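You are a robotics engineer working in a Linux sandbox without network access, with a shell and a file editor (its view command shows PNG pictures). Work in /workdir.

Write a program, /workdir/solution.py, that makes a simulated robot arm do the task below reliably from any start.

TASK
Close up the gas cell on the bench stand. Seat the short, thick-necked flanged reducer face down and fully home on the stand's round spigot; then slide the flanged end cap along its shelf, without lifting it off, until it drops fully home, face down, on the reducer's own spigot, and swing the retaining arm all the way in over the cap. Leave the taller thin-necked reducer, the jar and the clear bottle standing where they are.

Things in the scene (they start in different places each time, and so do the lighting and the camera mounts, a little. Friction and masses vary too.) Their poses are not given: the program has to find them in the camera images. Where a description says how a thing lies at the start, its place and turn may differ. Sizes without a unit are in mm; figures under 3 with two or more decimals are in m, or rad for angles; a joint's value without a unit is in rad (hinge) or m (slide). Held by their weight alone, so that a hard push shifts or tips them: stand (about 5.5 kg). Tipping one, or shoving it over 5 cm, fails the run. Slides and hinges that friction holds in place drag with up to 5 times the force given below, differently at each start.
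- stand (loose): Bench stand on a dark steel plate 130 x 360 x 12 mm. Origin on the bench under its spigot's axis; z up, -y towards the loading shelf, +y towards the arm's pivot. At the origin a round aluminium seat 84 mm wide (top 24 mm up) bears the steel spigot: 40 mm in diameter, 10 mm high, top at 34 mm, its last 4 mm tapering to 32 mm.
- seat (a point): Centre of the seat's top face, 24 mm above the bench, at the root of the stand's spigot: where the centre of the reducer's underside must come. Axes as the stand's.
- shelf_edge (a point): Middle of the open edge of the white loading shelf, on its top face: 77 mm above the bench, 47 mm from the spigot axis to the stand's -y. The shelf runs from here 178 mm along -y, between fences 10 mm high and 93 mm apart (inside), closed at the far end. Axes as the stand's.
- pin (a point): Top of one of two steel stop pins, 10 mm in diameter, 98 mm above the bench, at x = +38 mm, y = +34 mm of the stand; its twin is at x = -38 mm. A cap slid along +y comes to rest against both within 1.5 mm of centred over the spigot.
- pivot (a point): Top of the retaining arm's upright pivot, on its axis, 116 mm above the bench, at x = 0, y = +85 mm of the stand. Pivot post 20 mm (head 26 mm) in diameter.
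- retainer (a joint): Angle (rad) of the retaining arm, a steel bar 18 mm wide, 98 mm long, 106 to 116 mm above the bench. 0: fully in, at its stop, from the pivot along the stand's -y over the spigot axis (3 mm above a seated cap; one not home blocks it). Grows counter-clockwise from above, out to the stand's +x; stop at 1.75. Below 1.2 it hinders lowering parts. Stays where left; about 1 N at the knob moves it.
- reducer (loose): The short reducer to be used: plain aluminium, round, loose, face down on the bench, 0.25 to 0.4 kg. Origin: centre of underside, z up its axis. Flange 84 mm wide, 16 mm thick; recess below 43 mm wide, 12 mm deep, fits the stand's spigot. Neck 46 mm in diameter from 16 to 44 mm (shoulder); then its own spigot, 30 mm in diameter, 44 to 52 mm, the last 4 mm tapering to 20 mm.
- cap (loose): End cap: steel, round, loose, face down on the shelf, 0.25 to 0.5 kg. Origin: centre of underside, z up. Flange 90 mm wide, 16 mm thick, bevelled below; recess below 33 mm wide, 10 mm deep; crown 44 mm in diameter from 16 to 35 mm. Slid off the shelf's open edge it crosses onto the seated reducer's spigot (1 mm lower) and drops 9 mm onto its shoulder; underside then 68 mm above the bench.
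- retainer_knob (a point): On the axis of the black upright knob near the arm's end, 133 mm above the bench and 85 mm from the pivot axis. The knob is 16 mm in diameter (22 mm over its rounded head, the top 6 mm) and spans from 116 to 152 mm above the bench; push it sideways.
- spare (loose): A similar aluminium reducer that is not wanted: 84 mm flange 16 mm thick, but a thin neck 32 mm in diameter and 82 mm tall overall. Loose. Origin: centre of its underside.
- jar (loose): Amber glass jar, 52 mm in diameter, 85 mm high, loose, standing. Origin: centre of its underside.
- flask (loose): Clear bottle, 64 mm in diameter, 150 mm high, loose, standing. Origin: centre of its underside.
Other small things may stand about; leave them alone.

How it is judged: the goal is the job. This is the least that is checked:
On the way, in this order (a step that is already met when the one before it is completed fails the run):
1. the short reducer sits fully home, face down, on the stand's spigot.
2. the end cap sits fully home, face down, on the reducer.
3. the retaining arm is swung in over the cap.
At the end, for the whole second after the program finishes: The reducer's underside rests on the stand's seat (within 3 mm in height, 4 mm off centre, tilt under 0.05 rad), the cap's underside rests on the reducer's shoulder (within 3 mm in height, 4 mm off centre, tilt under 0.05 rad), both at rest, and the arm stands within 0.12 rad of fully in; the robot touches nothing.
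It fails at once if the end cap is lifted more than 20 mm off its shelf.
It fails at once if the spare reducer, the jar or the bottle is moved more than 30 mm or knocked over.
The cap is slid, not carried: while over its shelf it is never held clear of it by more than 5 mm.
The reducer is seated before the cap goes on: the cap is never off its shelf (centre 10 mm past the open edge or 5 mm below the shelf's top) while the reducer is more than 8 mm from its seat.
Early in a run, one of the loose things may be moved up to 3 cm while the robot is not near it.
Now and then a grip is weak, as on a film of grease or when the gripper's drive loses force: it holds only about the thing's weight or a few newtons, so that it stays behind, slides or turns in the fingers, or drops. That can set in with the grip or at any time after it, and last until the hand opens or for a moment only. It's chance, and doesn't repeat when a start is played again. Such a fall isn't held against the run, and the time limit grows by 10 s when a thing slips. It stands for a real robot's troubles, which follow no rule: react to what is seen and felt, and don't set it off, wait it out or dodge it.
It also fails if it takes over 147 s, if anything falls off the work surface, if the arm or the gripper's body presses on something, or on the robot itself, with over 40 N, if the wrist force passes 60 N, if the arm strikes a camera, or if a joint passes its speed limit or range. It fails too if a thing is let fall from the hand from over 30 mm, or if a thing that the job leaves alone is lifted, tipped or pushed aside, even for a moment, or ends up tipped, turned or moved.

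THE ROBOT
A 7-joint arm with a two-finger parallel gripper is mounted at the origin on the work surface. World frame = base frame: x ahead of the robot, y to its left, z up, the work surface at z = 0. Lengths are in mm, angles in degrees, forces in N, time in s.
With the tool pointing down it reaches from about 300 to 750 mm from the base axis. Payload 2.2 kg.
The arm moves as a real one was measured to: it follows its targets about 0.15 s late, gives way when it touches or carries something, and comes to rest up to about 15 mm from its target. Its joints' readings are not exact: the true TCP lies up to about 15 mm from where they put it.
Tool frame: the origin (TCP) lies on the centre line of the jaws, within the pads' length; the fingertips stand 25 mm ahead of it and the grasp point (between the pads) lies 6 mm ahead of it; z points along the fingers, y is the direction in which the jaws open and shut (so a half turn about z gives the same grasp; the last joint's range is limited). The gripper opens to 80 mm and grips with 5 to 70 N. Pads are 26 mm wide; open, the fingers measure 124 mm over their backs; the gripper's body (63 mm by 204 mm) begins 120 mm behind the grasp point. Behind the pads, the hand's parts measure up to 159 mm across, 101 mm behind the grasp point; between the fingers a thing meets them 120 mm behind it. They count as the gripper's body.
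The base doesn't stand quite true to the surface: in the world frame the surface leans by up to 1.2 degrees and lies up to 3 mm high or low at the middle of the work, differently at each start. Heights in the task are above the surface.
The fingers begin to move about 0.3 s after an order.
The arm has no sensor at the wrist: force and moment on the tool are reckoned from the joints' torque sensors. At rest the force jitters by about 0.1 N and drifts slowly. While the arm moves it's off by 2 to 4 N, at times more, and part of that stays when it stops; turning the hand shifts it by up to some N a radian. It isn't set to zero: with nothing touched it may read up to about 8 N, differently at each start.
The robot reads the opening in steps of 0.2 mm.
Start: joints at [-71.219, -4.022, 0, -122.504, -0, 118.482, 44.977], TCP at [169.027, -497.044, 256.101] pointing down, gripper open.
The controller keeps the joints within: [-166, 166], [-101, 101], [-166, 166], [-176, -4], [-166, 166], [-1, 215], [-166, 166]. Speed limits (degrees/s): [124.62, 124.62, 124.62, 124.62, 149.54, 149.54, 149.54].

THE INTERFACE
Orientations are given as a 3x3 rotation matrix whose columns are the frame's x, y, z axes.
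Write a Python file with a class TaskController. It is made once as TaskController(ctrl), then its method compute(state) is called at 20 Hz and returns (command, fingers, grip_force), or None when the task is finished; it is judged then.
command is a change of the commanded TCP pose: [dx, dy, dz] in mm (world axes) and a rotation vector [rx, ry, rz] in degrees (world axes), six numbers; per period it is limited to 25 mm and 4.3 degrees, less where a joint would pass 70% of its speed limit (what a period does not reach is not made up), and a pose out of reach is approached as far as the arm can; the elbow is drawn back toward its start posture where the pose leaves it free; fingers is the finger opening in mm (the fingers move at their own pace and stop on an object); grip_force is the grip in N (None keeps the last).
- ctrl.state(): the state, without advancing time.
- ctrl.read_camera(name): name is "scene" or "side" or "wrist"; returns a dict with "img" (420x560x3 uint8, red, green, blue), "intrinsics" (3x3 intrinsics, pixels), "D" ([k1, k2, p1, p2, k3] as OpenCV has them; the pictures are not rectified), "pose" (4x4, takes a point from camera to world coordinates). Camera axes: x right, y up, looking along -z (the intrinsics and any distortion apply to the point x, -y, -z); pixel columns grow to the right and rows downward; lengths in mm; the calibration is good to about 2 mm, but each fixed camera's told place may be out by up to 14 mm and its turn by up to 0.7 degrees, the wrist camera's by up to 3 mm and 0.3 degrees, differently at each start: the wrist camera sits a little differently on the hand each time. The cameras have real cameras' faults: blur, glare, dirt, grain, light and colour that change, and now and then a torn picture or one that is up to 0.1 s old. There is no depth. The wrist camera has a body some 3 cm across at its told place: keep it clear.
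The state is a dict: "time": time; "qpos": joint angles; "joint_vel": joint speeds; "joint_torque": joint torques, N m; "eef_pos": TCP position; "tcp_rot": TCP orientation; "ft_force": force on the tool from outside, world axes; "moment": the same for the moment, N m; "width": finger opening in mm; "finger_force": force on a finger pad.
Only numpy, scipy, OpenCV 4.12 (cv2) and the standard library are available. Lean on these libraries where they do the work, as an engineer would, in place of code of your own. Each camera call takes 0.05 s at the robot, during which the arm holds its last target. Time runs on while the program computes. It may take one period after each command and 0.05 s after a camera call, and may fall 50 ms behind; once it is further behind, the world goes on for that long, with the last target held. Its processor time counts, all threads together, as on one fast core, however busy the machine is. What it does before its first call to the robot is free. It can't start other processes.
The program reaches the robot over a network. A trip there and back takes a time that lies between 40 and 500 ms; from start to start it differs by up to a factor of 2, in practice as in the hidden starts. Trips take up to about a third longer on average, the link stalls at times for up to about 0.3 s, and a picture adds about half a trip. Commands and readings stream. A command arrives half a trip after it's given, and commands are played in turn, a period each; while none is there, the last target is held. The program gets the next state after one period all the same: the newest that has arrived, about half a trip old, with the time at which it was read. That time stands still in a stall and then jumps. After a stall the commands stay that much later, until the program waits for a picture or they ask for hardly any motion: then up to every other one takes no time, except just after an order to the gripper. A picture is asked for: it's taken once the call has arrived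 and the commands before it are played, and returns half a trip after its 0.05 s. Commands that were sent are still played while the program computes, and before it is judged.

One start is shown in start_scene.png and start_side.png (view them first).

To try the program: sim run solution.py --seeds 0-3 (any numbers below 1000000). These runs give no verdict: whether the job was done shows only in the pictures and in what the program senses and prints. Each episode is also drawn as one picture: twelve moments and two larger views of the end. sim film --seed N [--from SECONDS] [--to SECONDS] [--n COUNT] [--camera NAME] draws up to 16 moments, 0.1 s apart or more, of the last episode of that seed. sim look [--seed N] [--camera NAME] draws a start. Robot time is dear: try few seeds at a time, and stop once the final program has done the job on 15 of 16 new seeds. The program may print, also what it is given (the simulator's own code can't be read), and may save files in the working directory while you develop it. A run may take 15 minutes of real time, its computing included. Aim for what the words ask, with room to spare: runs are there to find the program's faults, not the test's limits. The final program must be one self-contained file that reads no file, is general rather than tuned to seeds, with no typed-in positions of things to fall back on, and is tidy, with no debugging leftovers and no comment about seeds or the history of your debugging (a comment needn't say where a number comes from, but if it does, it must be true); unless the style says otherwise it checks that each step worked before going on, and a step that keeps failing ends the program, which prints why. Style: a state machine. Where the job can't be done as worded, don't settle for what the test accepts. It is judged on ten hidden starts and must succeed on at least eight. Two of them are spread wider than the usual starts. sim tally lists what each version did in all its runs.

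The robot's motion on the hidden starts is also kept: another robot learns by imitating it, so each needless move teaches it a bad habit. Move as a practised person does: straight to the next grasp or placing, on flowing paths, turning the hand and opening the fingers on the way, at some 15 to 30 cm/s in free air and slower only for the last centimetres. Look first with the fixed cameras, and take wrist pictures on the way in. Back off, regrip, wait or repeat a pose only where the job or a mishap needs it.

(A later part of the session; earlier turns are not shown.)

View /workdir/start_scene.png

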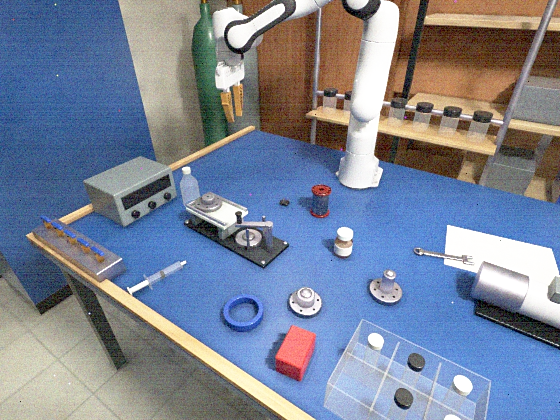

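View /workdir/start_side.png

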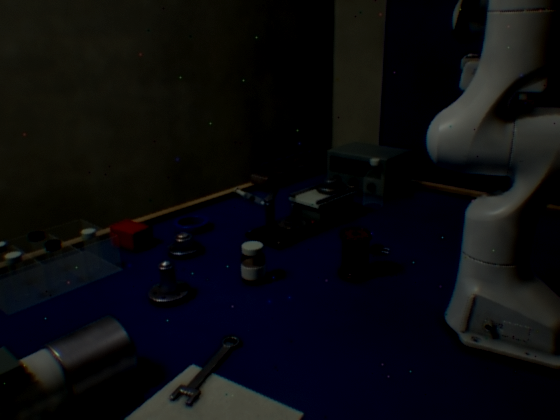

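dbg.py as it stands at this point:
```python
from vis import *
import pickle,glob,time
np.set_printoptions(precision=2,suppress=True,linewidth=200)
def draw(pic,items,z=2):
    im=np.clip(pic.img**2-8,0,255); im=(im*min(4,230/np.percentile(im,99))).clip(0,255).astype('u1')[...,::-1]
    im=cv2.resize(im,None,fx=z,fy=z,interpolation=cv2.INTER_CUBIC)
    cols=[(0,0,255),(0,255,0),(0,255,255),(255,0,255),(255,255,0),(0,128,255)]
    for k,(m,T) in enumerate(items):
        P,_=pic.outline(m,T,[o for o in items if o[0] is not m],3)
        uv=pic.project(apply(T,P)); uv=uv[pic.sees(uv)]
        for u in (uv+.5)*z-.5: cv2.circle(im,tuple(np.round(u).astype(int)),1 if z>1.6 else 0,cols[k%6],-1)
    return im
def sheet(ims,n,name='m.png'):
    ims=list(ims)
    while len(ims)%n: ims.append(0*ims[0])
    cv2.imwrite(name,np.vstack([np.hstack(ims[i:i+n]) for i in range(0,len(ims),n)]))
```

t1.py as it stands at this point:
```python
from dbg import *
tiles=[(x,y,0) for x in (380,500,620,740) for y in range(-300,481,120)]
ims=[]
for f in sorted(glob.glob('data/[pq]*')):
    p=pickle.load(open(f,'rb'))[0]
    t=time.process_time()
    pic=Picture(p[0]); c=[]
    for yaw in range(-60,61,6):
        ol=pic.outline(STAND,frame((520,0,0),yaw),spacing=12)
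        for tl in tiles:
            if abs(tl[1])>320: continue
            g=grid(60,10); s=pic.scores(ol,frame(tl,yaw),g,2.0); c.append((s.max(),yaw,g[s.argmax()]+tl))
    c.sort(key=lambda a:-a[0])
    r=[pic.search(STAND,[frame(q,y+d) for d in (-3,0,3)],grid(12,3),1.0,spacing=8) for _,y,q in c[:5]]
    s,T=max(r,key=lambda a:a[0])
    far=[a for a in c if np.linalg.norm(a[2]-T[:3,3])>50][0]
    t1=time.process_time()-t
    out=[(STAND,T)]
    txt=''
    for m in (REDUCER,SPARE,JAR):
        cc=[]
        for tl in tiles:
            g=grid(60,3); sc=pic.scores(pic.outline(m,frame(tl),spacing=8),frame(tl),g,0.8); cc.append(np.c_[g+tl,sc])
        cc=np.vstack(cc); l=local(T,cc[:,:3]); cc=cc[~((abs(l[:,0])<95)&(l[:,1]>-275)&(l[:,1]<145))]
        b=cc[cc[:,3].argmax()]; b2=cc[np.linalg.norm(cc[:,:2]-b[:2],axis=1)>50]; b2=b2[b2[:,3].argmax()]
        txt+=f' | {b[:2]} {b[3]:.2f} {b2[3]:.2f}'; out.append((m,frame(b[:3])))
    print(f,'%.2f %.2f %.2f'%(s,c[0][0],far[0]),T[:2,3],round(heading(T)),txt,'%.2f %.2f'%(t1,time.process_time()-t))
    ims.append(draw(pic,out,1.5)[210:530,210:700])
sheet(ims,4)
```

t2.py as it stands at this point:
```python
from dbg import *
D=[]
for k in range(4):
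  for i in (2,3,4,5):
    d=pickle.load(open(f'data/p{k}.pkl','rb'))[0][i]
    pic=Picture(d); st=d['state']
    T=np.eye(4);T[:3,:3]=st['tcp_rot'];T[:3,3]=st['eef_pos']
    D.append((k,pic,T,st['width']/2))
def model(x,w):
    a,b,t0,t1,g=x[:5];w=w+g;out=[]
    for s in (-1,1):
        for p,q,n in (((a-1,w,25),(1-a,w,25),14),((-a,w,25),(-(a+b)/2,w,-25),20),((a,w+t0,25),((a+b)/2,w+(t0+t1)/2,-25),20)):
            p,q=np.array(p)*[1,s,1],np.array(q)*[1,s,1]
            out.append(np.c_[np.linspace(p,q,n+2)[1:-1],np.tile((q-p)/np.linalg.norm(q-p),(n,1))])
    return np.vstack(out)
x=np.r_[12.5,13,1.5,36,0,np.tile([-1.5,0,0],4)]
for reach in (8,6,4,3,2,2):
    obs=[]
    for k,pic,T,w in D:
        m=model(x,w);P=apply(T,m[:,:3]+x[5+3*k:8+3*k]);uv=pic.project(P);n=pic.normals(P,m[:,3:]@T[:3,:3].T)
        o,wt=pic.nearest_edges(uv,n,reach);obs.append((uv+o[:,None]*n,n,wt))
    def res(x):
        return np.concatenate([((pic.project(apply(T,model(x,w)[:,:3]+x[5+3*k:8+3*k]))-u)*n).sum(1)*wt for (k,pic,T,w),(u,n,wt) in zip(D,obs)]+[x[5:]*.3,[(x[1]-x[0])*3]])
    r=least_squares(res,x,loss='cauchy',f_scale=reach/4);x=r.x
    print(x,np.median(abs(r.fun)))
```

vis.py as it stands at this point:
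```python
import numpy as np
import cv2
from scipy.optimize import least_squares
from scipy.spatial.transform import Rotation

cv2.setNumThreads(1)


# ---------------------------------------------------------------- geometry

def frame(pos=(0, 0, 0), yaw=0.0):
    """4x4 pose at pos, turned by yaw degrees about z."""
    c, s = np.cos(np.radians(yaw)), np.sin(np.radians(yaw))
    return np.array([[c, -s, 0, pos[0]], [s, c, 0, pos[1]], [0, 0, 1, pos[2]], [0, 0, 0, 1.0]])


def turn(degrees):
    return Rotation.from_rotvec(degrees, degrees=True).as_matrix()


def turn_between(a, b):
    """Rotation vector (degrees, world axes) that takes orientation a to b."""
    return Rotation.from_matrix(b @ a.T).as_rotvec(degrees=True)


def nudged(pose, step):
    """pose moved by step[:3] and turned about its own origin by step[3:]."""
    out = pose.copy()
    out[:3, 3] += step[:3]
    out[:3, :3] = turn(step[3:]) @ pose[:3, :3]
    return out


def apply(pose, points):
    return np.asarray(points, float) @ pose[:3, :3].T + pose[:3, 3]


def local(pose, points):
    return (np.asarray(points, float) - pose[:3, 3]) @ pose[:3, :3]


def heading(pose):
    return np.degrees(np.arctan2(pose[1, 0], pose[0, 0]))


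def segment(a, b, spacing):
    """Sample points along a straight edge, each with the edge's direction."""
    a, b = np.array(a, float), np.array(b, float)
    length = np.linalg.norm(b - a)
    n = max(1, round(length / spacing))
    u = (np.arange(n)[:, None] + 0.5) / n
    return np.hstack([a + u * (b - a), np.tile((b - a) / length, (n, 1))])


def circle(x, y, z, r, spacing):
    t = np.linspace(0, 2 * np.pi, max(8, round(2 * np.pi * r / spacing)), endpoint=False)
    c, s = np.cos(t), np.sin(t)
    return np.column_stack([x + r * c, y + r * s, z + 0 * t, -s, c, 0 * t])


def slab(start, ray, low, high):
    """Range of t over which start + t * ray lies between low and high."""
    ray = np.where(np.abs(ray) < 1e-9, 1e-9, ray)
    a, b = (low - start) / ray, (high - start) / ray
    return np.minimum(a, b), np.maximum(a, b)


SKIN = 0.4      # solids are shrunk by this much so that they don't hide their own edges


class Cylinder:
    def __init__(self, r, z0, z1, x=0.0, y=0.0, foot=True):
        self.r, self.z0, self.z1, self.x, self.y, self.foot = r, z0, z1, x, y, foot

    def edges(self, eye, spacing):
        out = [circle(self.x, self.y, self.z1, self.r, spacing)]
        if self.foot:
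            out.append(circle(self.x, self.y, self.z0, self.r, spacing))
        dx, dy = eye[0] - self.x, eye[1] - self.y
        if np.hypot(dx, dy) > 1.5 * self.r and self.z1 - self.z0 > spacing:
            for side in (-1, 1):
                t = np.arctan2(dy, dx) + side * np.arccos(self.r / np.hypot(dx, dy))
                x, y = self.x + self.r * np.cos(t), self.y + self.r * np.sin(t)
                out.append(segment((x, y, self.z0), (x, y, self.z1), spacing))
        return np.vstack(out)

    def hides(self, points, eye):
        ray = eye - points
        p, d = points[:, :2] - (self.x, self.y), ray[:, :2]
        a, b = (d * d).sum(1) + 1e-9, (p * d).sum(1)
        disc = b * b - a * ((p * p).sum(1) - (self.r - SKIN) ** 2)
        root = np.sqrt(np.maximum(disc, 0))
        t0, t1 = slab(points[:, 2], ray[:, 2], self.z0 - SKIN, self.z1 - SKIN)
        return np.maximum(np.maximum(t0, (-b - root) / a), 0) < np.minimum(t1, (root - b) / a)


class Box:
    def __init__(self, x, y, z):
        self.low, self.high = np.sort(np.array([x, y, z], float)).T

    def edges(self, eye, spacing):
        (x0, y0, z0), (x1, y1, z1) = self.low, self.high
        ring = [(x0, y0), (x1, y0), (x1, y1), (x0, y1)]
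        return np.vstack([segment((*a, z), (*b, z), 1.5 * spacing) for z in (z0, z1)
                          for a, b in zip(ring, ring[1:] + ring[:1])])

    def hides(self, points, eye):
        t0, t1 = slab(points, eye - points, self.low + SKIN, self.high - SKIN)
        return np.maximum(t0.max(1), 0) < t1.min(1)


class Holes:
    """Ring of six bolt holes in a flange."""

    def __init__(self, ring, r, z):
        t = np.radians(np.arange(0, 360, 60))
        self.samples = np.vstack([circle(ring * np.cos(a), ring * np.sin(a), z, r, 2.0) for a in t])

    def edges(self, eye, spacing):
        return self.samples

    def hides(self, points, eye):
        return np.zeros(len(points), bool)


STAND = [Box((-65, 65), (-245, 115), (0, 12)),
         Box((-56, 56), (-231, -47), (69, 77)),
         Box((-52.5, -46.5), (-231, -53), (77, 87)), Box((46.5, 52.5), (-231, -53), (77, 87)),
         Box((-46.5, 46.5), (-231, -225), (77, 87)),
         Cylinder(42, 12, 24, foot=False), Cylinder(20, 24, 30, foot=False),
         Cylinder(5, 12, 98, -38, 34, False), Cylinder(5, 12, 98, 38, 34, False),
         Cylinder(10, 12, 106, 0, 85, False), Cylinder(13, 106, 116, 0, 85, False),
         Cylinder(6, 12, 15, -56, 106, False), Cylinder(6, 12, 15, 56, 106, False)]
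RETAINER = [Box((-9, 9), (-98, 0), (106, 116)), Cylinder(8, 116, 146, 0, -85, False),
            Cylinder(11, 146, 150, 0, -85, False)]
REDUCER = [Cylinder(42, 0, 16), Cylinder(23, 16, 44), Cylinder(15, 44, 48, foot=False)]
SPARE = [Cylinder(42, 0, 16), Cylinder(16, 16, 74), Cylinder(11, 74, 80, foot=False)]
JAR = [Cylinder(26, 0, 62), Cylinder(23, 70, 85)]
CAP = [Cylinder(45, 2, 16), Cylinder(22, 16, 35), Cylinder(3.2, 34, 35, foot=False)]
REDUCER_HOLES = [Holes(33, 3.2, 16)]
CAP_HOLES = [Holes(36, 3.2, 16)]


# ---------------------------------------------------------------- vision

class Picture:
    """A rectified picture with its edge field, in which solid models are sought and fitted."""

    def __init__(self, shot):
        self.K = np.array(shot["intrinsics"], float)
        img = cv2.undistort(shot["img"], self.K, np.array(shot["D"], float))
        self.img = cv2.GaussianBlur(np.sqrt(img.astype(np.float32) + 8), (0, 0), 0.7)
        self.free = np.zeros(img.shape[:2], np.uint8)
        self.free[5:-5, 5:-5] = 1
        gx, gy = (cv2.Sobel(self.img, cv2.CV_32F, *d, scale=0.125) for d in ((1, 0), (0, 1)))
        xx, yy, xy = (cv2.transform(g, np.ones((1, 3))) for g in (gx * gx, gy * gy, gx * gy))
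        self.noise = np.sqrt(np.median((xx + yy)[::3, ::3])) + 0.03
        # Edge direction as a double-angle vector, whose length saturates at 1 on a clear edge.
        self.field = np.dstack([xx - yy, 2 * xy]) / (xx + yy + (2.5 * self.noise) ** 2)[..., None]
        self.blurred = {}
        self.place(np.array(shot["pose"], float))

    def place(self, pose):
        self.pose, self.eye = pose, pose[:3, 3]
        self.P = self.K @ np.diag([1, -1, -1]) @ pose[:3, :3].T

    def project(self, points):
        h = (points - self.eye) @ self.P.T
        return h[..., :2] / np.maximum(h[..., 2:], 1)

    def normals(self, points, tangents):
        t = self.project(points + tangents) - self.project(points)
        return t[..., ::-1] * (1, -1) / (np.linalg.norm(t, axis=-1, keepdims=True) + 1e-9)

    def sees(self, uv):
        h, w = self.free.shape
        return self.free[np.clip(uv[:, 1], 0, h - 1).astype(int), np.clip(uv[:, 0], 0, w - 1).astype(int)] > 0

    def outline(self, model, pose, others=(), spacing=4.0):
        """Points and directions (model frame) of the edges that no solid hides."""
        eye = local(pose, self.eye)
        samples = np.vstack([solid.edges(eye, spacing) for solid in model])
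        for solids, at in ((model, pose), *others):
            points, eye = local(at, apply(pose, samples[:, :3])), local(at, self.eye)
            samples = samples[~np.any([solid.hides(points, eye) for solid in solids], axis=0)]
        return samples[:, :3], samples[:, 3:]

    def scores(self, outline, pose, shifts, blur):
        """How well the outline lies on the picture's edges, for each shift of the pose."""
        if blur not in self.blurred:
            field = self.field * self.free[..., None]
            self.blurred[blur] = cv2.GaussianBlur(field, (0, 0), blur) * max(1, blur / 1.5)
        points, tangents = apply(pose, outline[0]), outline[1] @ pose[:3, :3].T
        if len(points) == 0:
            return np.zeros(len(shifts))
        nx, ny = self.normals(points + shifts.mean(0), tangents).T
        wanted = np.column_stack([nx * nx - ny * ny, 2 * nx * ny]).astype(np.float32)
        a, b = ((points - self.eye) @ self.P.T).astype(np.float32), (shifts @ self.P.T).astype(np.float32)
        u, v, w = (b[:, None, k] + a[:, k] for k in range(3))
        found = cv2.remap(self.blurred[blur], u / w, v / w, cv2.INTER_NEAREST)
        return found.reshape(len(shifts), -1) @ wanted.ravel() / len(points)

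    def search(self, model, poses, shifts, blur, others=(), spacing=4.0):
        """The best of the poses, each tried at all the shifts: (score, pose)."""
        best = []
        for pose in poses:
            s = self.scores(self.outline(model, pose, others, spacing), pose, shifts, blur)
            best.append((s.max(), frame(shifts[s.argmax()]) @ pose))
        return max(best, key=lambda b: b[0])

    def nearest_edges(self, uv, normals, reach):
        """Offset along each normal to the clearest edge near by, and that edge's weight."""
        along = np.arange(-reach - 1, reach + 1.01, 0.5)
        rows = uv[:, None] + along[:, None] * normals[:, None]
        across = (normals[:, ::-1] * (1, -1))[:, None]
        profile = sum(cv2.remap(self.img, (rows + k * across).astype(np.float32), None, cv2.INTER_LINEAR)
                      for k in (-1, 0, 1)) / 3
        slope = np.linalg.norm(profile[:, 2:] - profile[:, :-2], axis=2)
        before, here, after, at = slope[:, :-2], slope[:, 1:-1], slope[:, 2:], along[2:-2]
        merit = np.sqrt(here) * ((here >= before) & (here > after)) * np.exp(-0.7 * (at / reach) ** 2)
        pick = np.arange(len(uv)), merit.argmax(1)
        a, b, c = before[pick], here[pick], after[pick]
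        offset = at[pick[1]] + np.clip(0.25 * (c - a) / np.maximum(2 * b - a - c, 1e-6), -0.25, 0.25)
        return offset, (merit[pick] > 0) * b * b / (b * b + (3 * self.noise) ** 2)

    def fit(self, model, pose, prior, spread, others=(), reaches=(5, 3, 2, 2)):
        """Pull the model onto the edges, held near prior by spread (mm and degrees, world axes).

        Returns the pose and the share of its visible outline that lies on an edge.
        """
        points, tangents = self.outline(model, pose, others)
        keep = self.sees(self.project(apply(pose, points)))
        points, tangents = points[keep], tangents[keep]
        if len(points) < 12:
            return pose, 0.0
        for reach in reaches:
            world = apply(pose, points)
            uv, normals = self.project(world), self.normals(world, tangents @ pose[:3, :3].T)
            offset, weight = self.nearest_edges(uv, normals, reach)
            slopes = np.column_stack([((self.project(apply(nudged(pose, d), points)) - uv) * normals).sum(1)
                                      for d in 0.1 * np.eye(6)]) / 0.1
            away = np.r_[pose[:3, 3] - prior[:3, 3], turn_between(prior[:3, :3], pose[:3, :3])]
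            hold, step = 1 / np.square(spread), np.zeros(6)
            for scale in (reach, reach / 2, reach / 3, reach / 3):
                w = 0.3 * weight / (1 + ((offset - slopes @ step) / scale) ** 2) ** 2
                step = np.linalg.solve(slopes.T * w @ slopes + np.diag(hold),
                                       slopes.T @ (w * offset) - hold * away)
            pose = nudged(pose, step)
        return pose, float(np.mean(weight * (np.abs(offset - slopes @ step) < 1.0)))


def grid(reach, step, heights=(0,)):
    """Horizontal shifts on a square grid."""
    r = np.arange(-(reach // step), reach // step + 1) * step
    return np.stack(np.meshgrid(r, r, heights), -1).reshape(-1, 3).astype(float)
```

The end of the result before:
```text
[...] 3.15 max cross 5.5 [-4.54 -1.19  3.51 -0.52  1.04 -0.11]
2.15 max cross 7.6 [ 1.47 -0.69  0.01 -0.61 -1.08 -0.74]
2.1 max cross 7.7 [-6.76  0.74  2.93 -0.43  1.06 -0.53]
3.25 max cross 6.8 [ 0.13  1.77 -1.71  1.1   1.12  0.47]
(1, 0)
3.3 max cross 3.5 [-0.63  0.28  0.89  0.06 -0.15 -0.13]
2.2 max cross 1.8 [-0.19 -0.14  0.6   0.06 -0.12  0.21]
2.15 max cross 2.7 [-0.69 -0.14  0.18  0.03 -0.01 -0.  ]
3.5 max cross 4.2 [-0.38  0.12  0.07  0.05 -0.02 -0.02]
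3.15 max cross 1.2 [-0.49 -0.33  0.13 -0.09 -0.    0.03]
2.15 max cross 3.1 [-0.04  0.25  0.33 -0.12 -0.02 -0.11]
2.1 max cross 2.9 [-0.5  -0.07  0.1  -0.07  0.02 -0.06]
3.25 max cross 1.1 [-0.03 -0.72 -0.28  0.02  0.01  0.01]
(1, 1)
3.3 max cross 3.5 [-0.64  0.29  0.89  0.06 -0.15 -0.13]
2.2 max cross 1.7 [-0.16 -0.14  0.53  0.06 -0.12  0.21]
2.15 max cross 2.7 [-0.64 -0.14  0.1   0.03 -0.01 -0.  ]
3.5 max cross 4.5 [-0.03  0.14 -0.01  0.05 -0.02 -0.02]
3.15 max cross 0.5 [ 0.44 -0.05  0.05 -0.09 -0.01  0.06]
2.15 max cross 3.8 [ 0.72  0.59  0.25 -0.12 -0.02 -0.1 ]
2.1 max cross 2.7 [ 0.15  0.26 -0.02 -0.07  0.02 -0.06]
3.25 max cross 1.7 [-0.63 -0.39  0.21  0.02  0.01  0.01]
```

```bash
cd /workdir; cat > per.py <<'E'


# ---------------------------------------------------------------- finding things

class Fingers:
    """The two wedge-shaped fingers, in the tool frame."""

    def __init__(self, opening):
        self.w = opening / 2

    def corners(self, side, z):
        """Back inner, front inner and front outer corner of a finger's cross-section."""
        inner, outer = side * (self.w - 0.2), side * (self.w + 2 + 0.41 * (TIP - z))
        return np.array([(-12.5, inner, z), (12.5, inner, z), (12.5, outer, z)])

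    def edges(self, eye, spacing):
        out = []
        for side in (-1, 1):
            tip, root = self.corners(side, TIP), self.corners(side, -25)
            out += [segment(tip[0], tip[1], 1.2), segment(tip[0], root[0], 2.5), segment(tip[2], root[2], 2.5)]
        return np.vstack(out)

    def hides(self, points, eye):
        return np.zeros(len(points), bool)

    def mask(self, pic, tool):
        for side in (-1, 1):
            uv = pic.project(apply(tool, np.vstack([self.corners(side, z) for z in (TIP, -105)])))
            hull = cv2.convexHull(np.round(uv).astype(np.int32))
            cv2.fillConvexPoly(pic.free, hull, 0)
            cv2.polylines(pic.free, [hull], True, 0, 8)


def retainer_pose(stand, angle):
    return stand @ frame(PIVOT, np.degrees(angle))


def knob_at(stand, angle, z=0.0):
    return apply(retainer_pose(stand, angle), (0, -KNOB_RADIUS, z))


def on_plate(stand, points, margin):
    p = local(stand, points)
    return (np.abs(p[..., 0]) < 65 + margin) & (np.abs(p[..., 1] + 65) < 180 + margin)


def peaks(places, scores, count, apart):
    """The best places, no two of them closer than apart: a list of (score, place)."""
    found, scores = [], scores.copy()
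    for _ in range(count):
        k = scores.argmax()
        found.append((scores[k], places[k]))
        scores[np.linalg.norm(places - places[k], axis=1) < apart] = -1
    return found


def tiles(size):
    """Centres of squares that cover the bench in front of the robot, as far as it reaches."""
    return [np.array([x, y, 0.0]) for x in np.arange(260, 820, size) + size / 2
            for y in np.arange(-600, 600, size) + size / 2 if np.hypot(x, y) < 800]


def survey_stand(pic):
    """The stand's rough pose from a fixed camera: (score, pose)."""
    centres, shifts, rough = tiles(140), grid(65, 11), []
    for yaw in range(-49, 50, 7):
        outline = pic.outline(STAND, frame(np.mean(centres, axis=0), yaw), spacing=14)
        for centre in centres:
            s = pic.scores(outline, frame(centre, yaw), shifts, 2.0)
            rough.append((s.max(), centre + shifts[s.argmax()], yaw))
    rough.sort(key=lambda r: -r[0])
    return max((pic.search(STAND, [frame(pos, yaw + d) for d in (-3, 0, 3)], grid(12, 3), 1.0, spacing=8)
                for _, pos, yaw in rough[:4]), key=lambda r: r[0])


def bench_scores(pic, model):
    """Score of the model at each place of a regular grid on the bench: (places, scores)."""
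    places = np.stack(np.meshgrid(np.arange(260, 820, 3.5), np.arange(-560, 560, 3.5), [0.0]), -1)[:, :, 0]
    scores = np.zeros(places.shape[:2], np.float32)
    for i in range(0, scores.shape[0], 40):
        for j in range(0, scores.shape[1], 40):
            block = places[i:i + 40, j:j + 40].reshape(-1, 3)
            centre = frame(block.mean(0))
            if np.hypot(*centre[:2, 3]) < 860:
                outline = pic.outline(model, centre, spacing=8)
                scores[i:i + 40, j:j + 40] = pic.scores(outline, centre, block - centre[:3, 3], 0.8).reshape(40, 40)
    return places.reshape(-1, 3), scores


def survey_loose(main, second, stand):
    """Likely places of the reducer (the best first) and the places of the spare and of the jar."""
    options = []
    for model in (REDUCER, SPARE, JAR):
        places, scores = bench_scores(main, model)
        # The two cameras disagree by some centimetres, so the second only lends support.
        support = cv2.dilate(bench_scores(second, model)[1], np.ones((21, 21), np.uint8))
        total = (scores + 0.7 * support).ravel() * ~on_plate(stand, places, 20)
        options.append(peaks(places, total, 5, 60))
    distinct = (trio for trio in product(*options)
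                if all(np.linalg.norm(a[1] - b[1]) > 60 for a, b in combinations(trio, 2)))
    reducer, spare, jar = (place for _, place in max(distinct, key=lambda trio: sum(s for s, _ in trio)))
    return [reducer] + [p for _, p in options[0][:4] if np.linalg.norm(p - reducer) > 1], spare, jar


def fit_stand(pic, guess, reach, spread, others=()):
    """The stand's pose in a wrist picture, within reach of the guess: (pose, quality)."""
    pose = guess
    if reach > 10:
        turned = [guess @ frame(yaw=d) for d in (-5, -2.5, 0, 2.5, 5)]
        _, pose = pic.search(STAND, turned, grid(reach, 4, (-12, 0, 12)), 3.0, others, 8)
    _, pose = pic.search(STAND, [pose], grid(8, 2), 1.5, others, 8)
    prior = pose.copy()
    prior[2, 3] = guess[2, 3]
    return pic.fit(STAND, pose, prior, spread, others)


def fit_retainer(pic, stand):
    """The retaining arm's angle: (angle, score)."""
    def score(angle):
        pose = retainer_pose(stand, angle)
        return pic.scores(pic.outline(RETAINER, pose, spacing=3), pose, np.zeros((1, 3)), 1.2)[0]

    rough = max(np.arange(0, 1.76, 0.035), key=score)
    angle = max(rough + np.arange(-3, 4) * 0.01, key=score)
    return angle, score(angle)


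def fit_flanged(pic, model, holes, guess, spread, others=()):
    """Refine the pose of a round flanged part, using its bolt holes too: (pose, quality)."""
    pose, _ = pic.fit(model, guess, guess, (*spread, 0.1), others, (5, 3))
    spins = [pose @ frame(yaw=spin) for spin in range(-30, 30, 3)]
    _, pose = pic.search(holes, spins, grid(2, 1), 0.8, [(model, pose), *others])
    prior = guess @ frame(yaw=heading(np.linalg.inv(guess) @ pose))
    return pic.fit(model + holes, pose, prior, (*spread, 5), others, (3, 2, 2))
E
sed -i 's/^cv2.setNumThreads(1)/cv2.setNumThreads(1)\n\nTIP = 25.0                  # fingertips, ahead of the TCP\nPIVOT = (0, 85, 0)          # in the stand frame\nKNOB_RADIUS = 85.0          # from the pivot/; s/^import numpy as np/from collections import deque\nfrom itertools import combinations, product\n\nimport numpy as np/; /least_squares/d' vis.py
cat > t1.py <<'E'
from dbg import *
exec(open('per.py').read())
for f in sorted(glob.glob('data/[pq]*')):
    p=pickle.load(open(f,'rb'))[0]
    t=time.process_time()
    a,b=Picture(p[0]),Picture(p[1])
    s,T=survey_stand(a);t1=time.process_time()-t
    r,sp,j=survey_loose(a,b,T);t2=time.process_time()-t
    s2,T2=survey_stand(b)
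    pl,sc=bench_scores(b,REDUCER)
    print(f,'%.2f %.2f'%(s,s2),T[:2,3],T2[:2,3]-T[:2,3],round(heading(T)),round(heading(T2)),r[0][:2],sp[:2],j[:2],'side',pl[sc.argmax()][:2]-r[0][:2],'%.2f %.2f %.2f'%(sc.max(),t1,t2))
E
OMP_NUM_THREADS=1 python3 t1.py
cat > t4.py <<'E'
from dbg import *
exec(open('per.py').read())
ims=[]
for k,idx in ((0,(2,4)),(1,(2,4,3)),(2,(2,4,3)),(3,(2,4,5,3))):
    p=pickle.load(open(f'data/p{k}.pkl','rb'))[0]
    a,b=Picture(p[0]),Picture(p[1]); s,T0=survey_stand(a); r,sp,j=survey_loose(a,b,T0)
    for i in idx:
        d=p[i];st=d['state'];pic=Picture(d);t=time.process_time()
        tool=frame(st['eef_pos']);tool[:3,:3]=st['tcp_rot'];F=Fingers(st['width'])
        seen,q=pic.fit([F],tool,tool,(3,3,3,.05,.05,.05),reaches=(9,6,4,2,2))
        pic.place(tool@np.linalg.inv(seen)@pic.pose);F.mask(pic,tool)
        T,qs=fit_stand(pic,T0,60,(10,10,10,1,1,3))
        an,sa=fit_retainer(pic,T)
        items=[(STAND,T),(RETAINER,retainer_pose(T,an))]
        print(k,i,local(tool,seen[:3,3]),'%.2f'%q,T[:3,3],turn_between(np.eye(3),T[:3,:3]),'%.2f ang %.2f %.2f'%(qs,an,sa),'t %.2f'%(time.process_time()-t))
        sc,C=pic.search(CAP,[T@frame((0,-135,77))],np.outer(np.arange(-55,60,1.5),T[:3,1]),1.5)
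        C,qc=fit_flanged(pic,CAP,CAP_HOLES,C,(5,5,5,1,1));print('   cap',local(T,C[:3,3]),'%.2f %.2f'%(sc,qc));items.append((CAP+CAP_HOLES,C))
        for nm,g in (('red',r[0]),('spare',sp)):
          for m in (REDUCER,SPARE):
            sc,C=pic.search(m,[frame(g+T[:3,3]-T0[:3,3])],grid(45,2),1.5)
            if sc<.15: continue
            C,qc=fit_flanged(pic,m,REDUCER_HOLES,C,(5,5,5,1,1));print('   ',nm,m is REDUCER,C[:3,3],'%.2f %.2f'%(sc,qc),pic.scores(pic.outline(m[1:],C),C,grid(1,1),1.0).max())
            if (nm=='red')==(m is REDUCER): items.append((m+REDUCER_HOLES,C))
        ims.append(draw(pic,items,2)[:,240:1100])
sheet([ims[i] for i in (0,3,4,5,10,11)],3)
E
OMP_NUM_THREADS=1 python3 t4.py
```

View /workdir/m.png

```text
data/p0.pkl 0.36 0.45 [ 543. -138.] [-24.  48.] -10 -7 [571.5 136.5] [456.  136.5] [438.5 325.5] side [-7. 28.] 0.57 0.27 0.62
data/p1.pkl 0.48 0.51 [605.  14.] [2. 0.] -10 -11 [659.  220.5] [477. 161.] [459.5 332.5] side [17.5 -3.5] 0.54 0.22 0.56
data/p2.pkl 0.49 0.48 [649.  74.] [-45.  14.] 11 10 [564.5 294. ] [473.5 381.5] [648.5 353.5] side [-31.5   7. ] 0.43 0.32 0.74
data/p3.pkl 0.55 0.38 [525.  24.] [-6. -7.] 3 3 [498. 266.] [403.5 199.5] [589. 203.] side [-3.5  0. ] 0.53 0.24 0.53
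data/q10424.pkl 0.41 0.39 [643. -74.] [-19. -14.] 7 7 [603. 231.] [445.5 150.5] [480.5 318.5] side [-24.5 -14. ] 0.46 0.21 0.53
data/q53906.pkl 0.55 0.49 [561. -52.] [13.  3.] -7 -7 [407. 203.] [494.5 325.5] [592.5 231. ] side [24.5  0. ] 0.55 0.34 0.77
data/q56022.pkl 0.48 0.44 [453.  24.] [20.  8.] -11 -10 [585.5 245. ] [508.5 346.5] [431.5 224. ] side [17.5 14. ] 0.32 0.38 0.84
data/q63994.pkl 0.49 0.46 [487.  88.] [-4.  6.] -10 -7 [701. 168.] [344.  84.] [487.5 353.5] side [ 3.5 10.5] 0.44 0.33 0.80
data/q64919.pkl 0.45 0.50 [537. -71.] [-31.  16.] -11 -10 [564.5 203. ] [603.  339.5] [452.5 350. ] side [-17.5  10.5] 0.55 0.36 0.82
data/q70056.pkl 0.40 0.48 [558. -52.] [-24.   9.] -10 -10 [540.  304.5] [456. 203.] [466.5 367.5] side [-105.   -94.5] 0.39 0.34 0.70
data/q78252.pkl 0.38 0.48 [ 555. -146.] [  0. -13.] 7 10 [578.5 350. ] [627.5 199.5] [435.  171.5] side [-3.5  0. ] 0.62 0.22 0.53
data/q78405.pkl 0.35 0.48 [626. -97.] [-16.  23.] -4 -4 [592.5 318.5] [641.5 199.5] [473.5 196. ] side [10.5  3.5] 0.56 0.28 0.71
data/q79520.pkl 0.48 0.43 [ 514. -171.] [-36.  56.] 7 7 [375.5 248.5] [638. 245.] [498. 364.] side [-21.   31.5] 0.57 0.29 0.70
data/q80271.pkl 0.47 0.33 [640. -72.] [-28.  29.] -7 -11 [403.5 276.5] [599.5 213.5] [473.5 192.5] side [-3.5  7. ] 0.42 0.30 0.71
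data/q81345.pkl 0.39 0.42 [610.  24.] [ 9. -8.] 0 -3 [431.5  45.5] [645. 231.] [491.  360.5] side [10.5 -7. ] 0.53 0.29 0.69
data/q81916.pkl 0.49 0.41 [ 627. -186.] [ -8. -18.] -3 -3 [456. 224.] [589. 210.] [487.5 350. ] side [  7.  -10.5] 0.51 0.28 0.69
data/q87429.pkl 0.50 0.51 [580. -93.] [22.  2.] -10 -11 [648.5 213.5] [494.5 196. ] [473.5 311.5] side [ -98. -469.] 0.41 0.30 0.70
data/q91299.pkl 0.44 0.21 [546. -88.] [-21.  51.] -10 -3 [571.5 290.5] [452.5 308. ] [403.5 196. ] side [-7. 14.] 0.28 0.29 0.69
data/q96243.pkl 0.50 0.38 [552.  -9.] [-9.  7.] -4 -4 [578.5 266. ] [687. 203.] [487.5 378. ] side [ 220.5 -234.5] 0.33 0.28 0.68
data/q96674.pkl 0.42 0.42 [651. -69.] [ 17. -52.] -4 -3 [501.5 413. ] [487.5 206.5] [596.  220.5] side [ -3.5 -21. ] 0.51 0.28 0.69
0 2 [-1.22  1.07 -2.35] 0.64 [ 567.87 -145.7     3.66] [-0.36 -0.63 -8.29] 0.61 ang 1.16 0.63 t 0.27
   cap [   0.13 -162.03   78.06] 0.12 0.49
    red True [600.96 115.24   8.26] 0.47 0.60 0.2904385
    red False [600.97 115.24   8.09] 0.41 0.53 0.15349469
    spare True [485.98 127.8    6.72] 0.42 0.41 0.06333584
    spare False [485.95 127.87   6.58] 0.44 0.43 0.0920733
0 4 [-2.58  0.7  -1.14] 0.85 [ 569.72 -141.99    7.62] [-0.5  -0.65 -8.1 ] 0.79 ang 0.32 0.06 t 0.24
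   cap [  -1.7  -192.26   77.  ] 0.00 0.00
    red True [601.87 119.89  10.4 ] 0.57 0.61 0.29566312
    red False [601.84 119.9   10.56] 0.51 0.56 0.17432393
    spare True [486.88 132.21   7.42] 0.38 0.37 0.05592022
    spare False [486.81 132.2    7.36] 0.41 0.41 0.091090955
1 2 [-2.    0.71 -1.09] 0.62 [609.41 -12.46   3.47] [-0.3  -1.34 -8.47] 0.64 ang 0.85 0.62 t 0.24
   cap [  0.63 -85.96  76.73] 0.17 0.13
    spare True [478.79 136.89   5.37] 0.56 0.40 0.31784964
    spare False [478.7  136.61   5.3 ] 0.69 0.54 0.5885818
1 4 [-3.09  0.54 -0.77] 0.87 [609.71  -7.75   5.23] [-0.19 -1.45 -8.28] 0.69 ang 0.84 0.39 t 0.23
   cap [   0.52 -163.02   77.88] 0.24 0.48
    spare True [478.76 140.98   7.  ] 0.39 0.33 0.161937
    spare False [478.74 140.87   6.8 ] 0.47 0.46 0.37663883
1 3 [-1.63  0.73  0.23] 0.73 [616.15  -8.78   7.81] [ 0.18 -1.48 -8.29] 0.69 ang 0.39 0.07 t 0.22
   cap [  -1.69 -192.27   77.05] 0.00 0.00
    red True [687.36 214.37  11.44] 0.72 0.75 0.6565618
    red False [687.14 214.41  11.93] 0.47 0.61 0.12882766
    spare True [485.51 138.36   7.5 ] 0.53 0.43 0.25718966
    spare False [485.39 141.51   5.47] 0.69 0.54 0.6048097
2 2 [-1.13 -1.97 -1.26] 0.63 [642.77  60.6   -2.33] [-0.57  0.78 12.  ] 0.49 ang 0.45 0.17 t 0.22
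   cap [  -0.91 -122.36   75.8 ] 0.58 0.55
2 4 [-2.22 -2.15 -1.11] 0.81 [642.33  64.68   3.15] [-1.19 -0.63 11.71] 0.64 ang 0.45 0.26 t 0.20
   cap [  -0.85 -122.75   75.61] 0.23 0.58
2 3 [-1.96 -2.08 -1.19] 0.74 [649.27  64.8    2.94] [-0.7  -0.36 11.34] 0.70 ang 0.46 0.03 t 0.21
   cap [ -1.05 -75.22  76.03] 0.03 0.16
    red True [586.01 279.64   0.74] 0.69 0.69 0.60938185
    red False [586.11 279.76   0.53] 0.62 0.67 0.44842592
    spare True [465.73 379.38   3.91] 0.17 0.56 0.0
    spare False [465.73 379.38   3.91] 0.17 0.56 0.0
3 2 [-0.93  0.25 -2.13] 0.85 [524.66   7.53  -4.35] [-0.65 -0.45  2.52] 0.58 ang 0.09 0.59 t 0.15
   cap [  -0.04 -146.63   73.95] 0.54 0.78
    spare True [397.71 184.88  -4.42] 0.45 0.30 0.1994294
    spare False [396.44 183.6   -5.25] 0.59 0.45 0.5011003
3 4 [ 0.74  0.27 -1.62] 0.63 [525.65   8.88   1.63] [-1.05 -2.09  3.24] 0.67 ang 0.12 0.57 t 0.16
   cap [  -0.56 -144.47   75.76] 0.43 0.51
    spare True [400.05 186.19   1.58] 0.19 0.31 0.018533746
    spare False [399.57 185.61   1.45] 0.20 0.27 0.0
3 5 [ 0.7   0.27 -0.54] 0.54 [525.62   9.06   2.31] [-0.97 -2.02  3.24] 0.69 ang 0.12 0.56 t 0.15
   cap [  -0.44 -144.12   76.89] 0.46 0.55
    spare True [395.12 185.87   4.3 ] 0.18 0.40 0.01006232
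    spare False [395.18 185.92   4.31] 0.20 0.39 0.0
3 3 [ 0.41  0.33 -1.62] 0.67 [532.26   9.98   2.84] [-0.56 -2.26  3.34] 0.65 ang 0.12 0.31 t 0.14
   cap [ -2.11 -82.38  77.06] 0.01 0.00
    red True [520.04 250.1   -1.81] 0.75 0.80 0.6592089
    red False [520.11 250.14  -0.58] 0.75 0.77 0.60332274
    spare True [400.04 186.29  -0.62] 0.52 0.36 0.3034733
    spare False [402.7  189.64   3.25] 0.73 0.44 0.6703251
```

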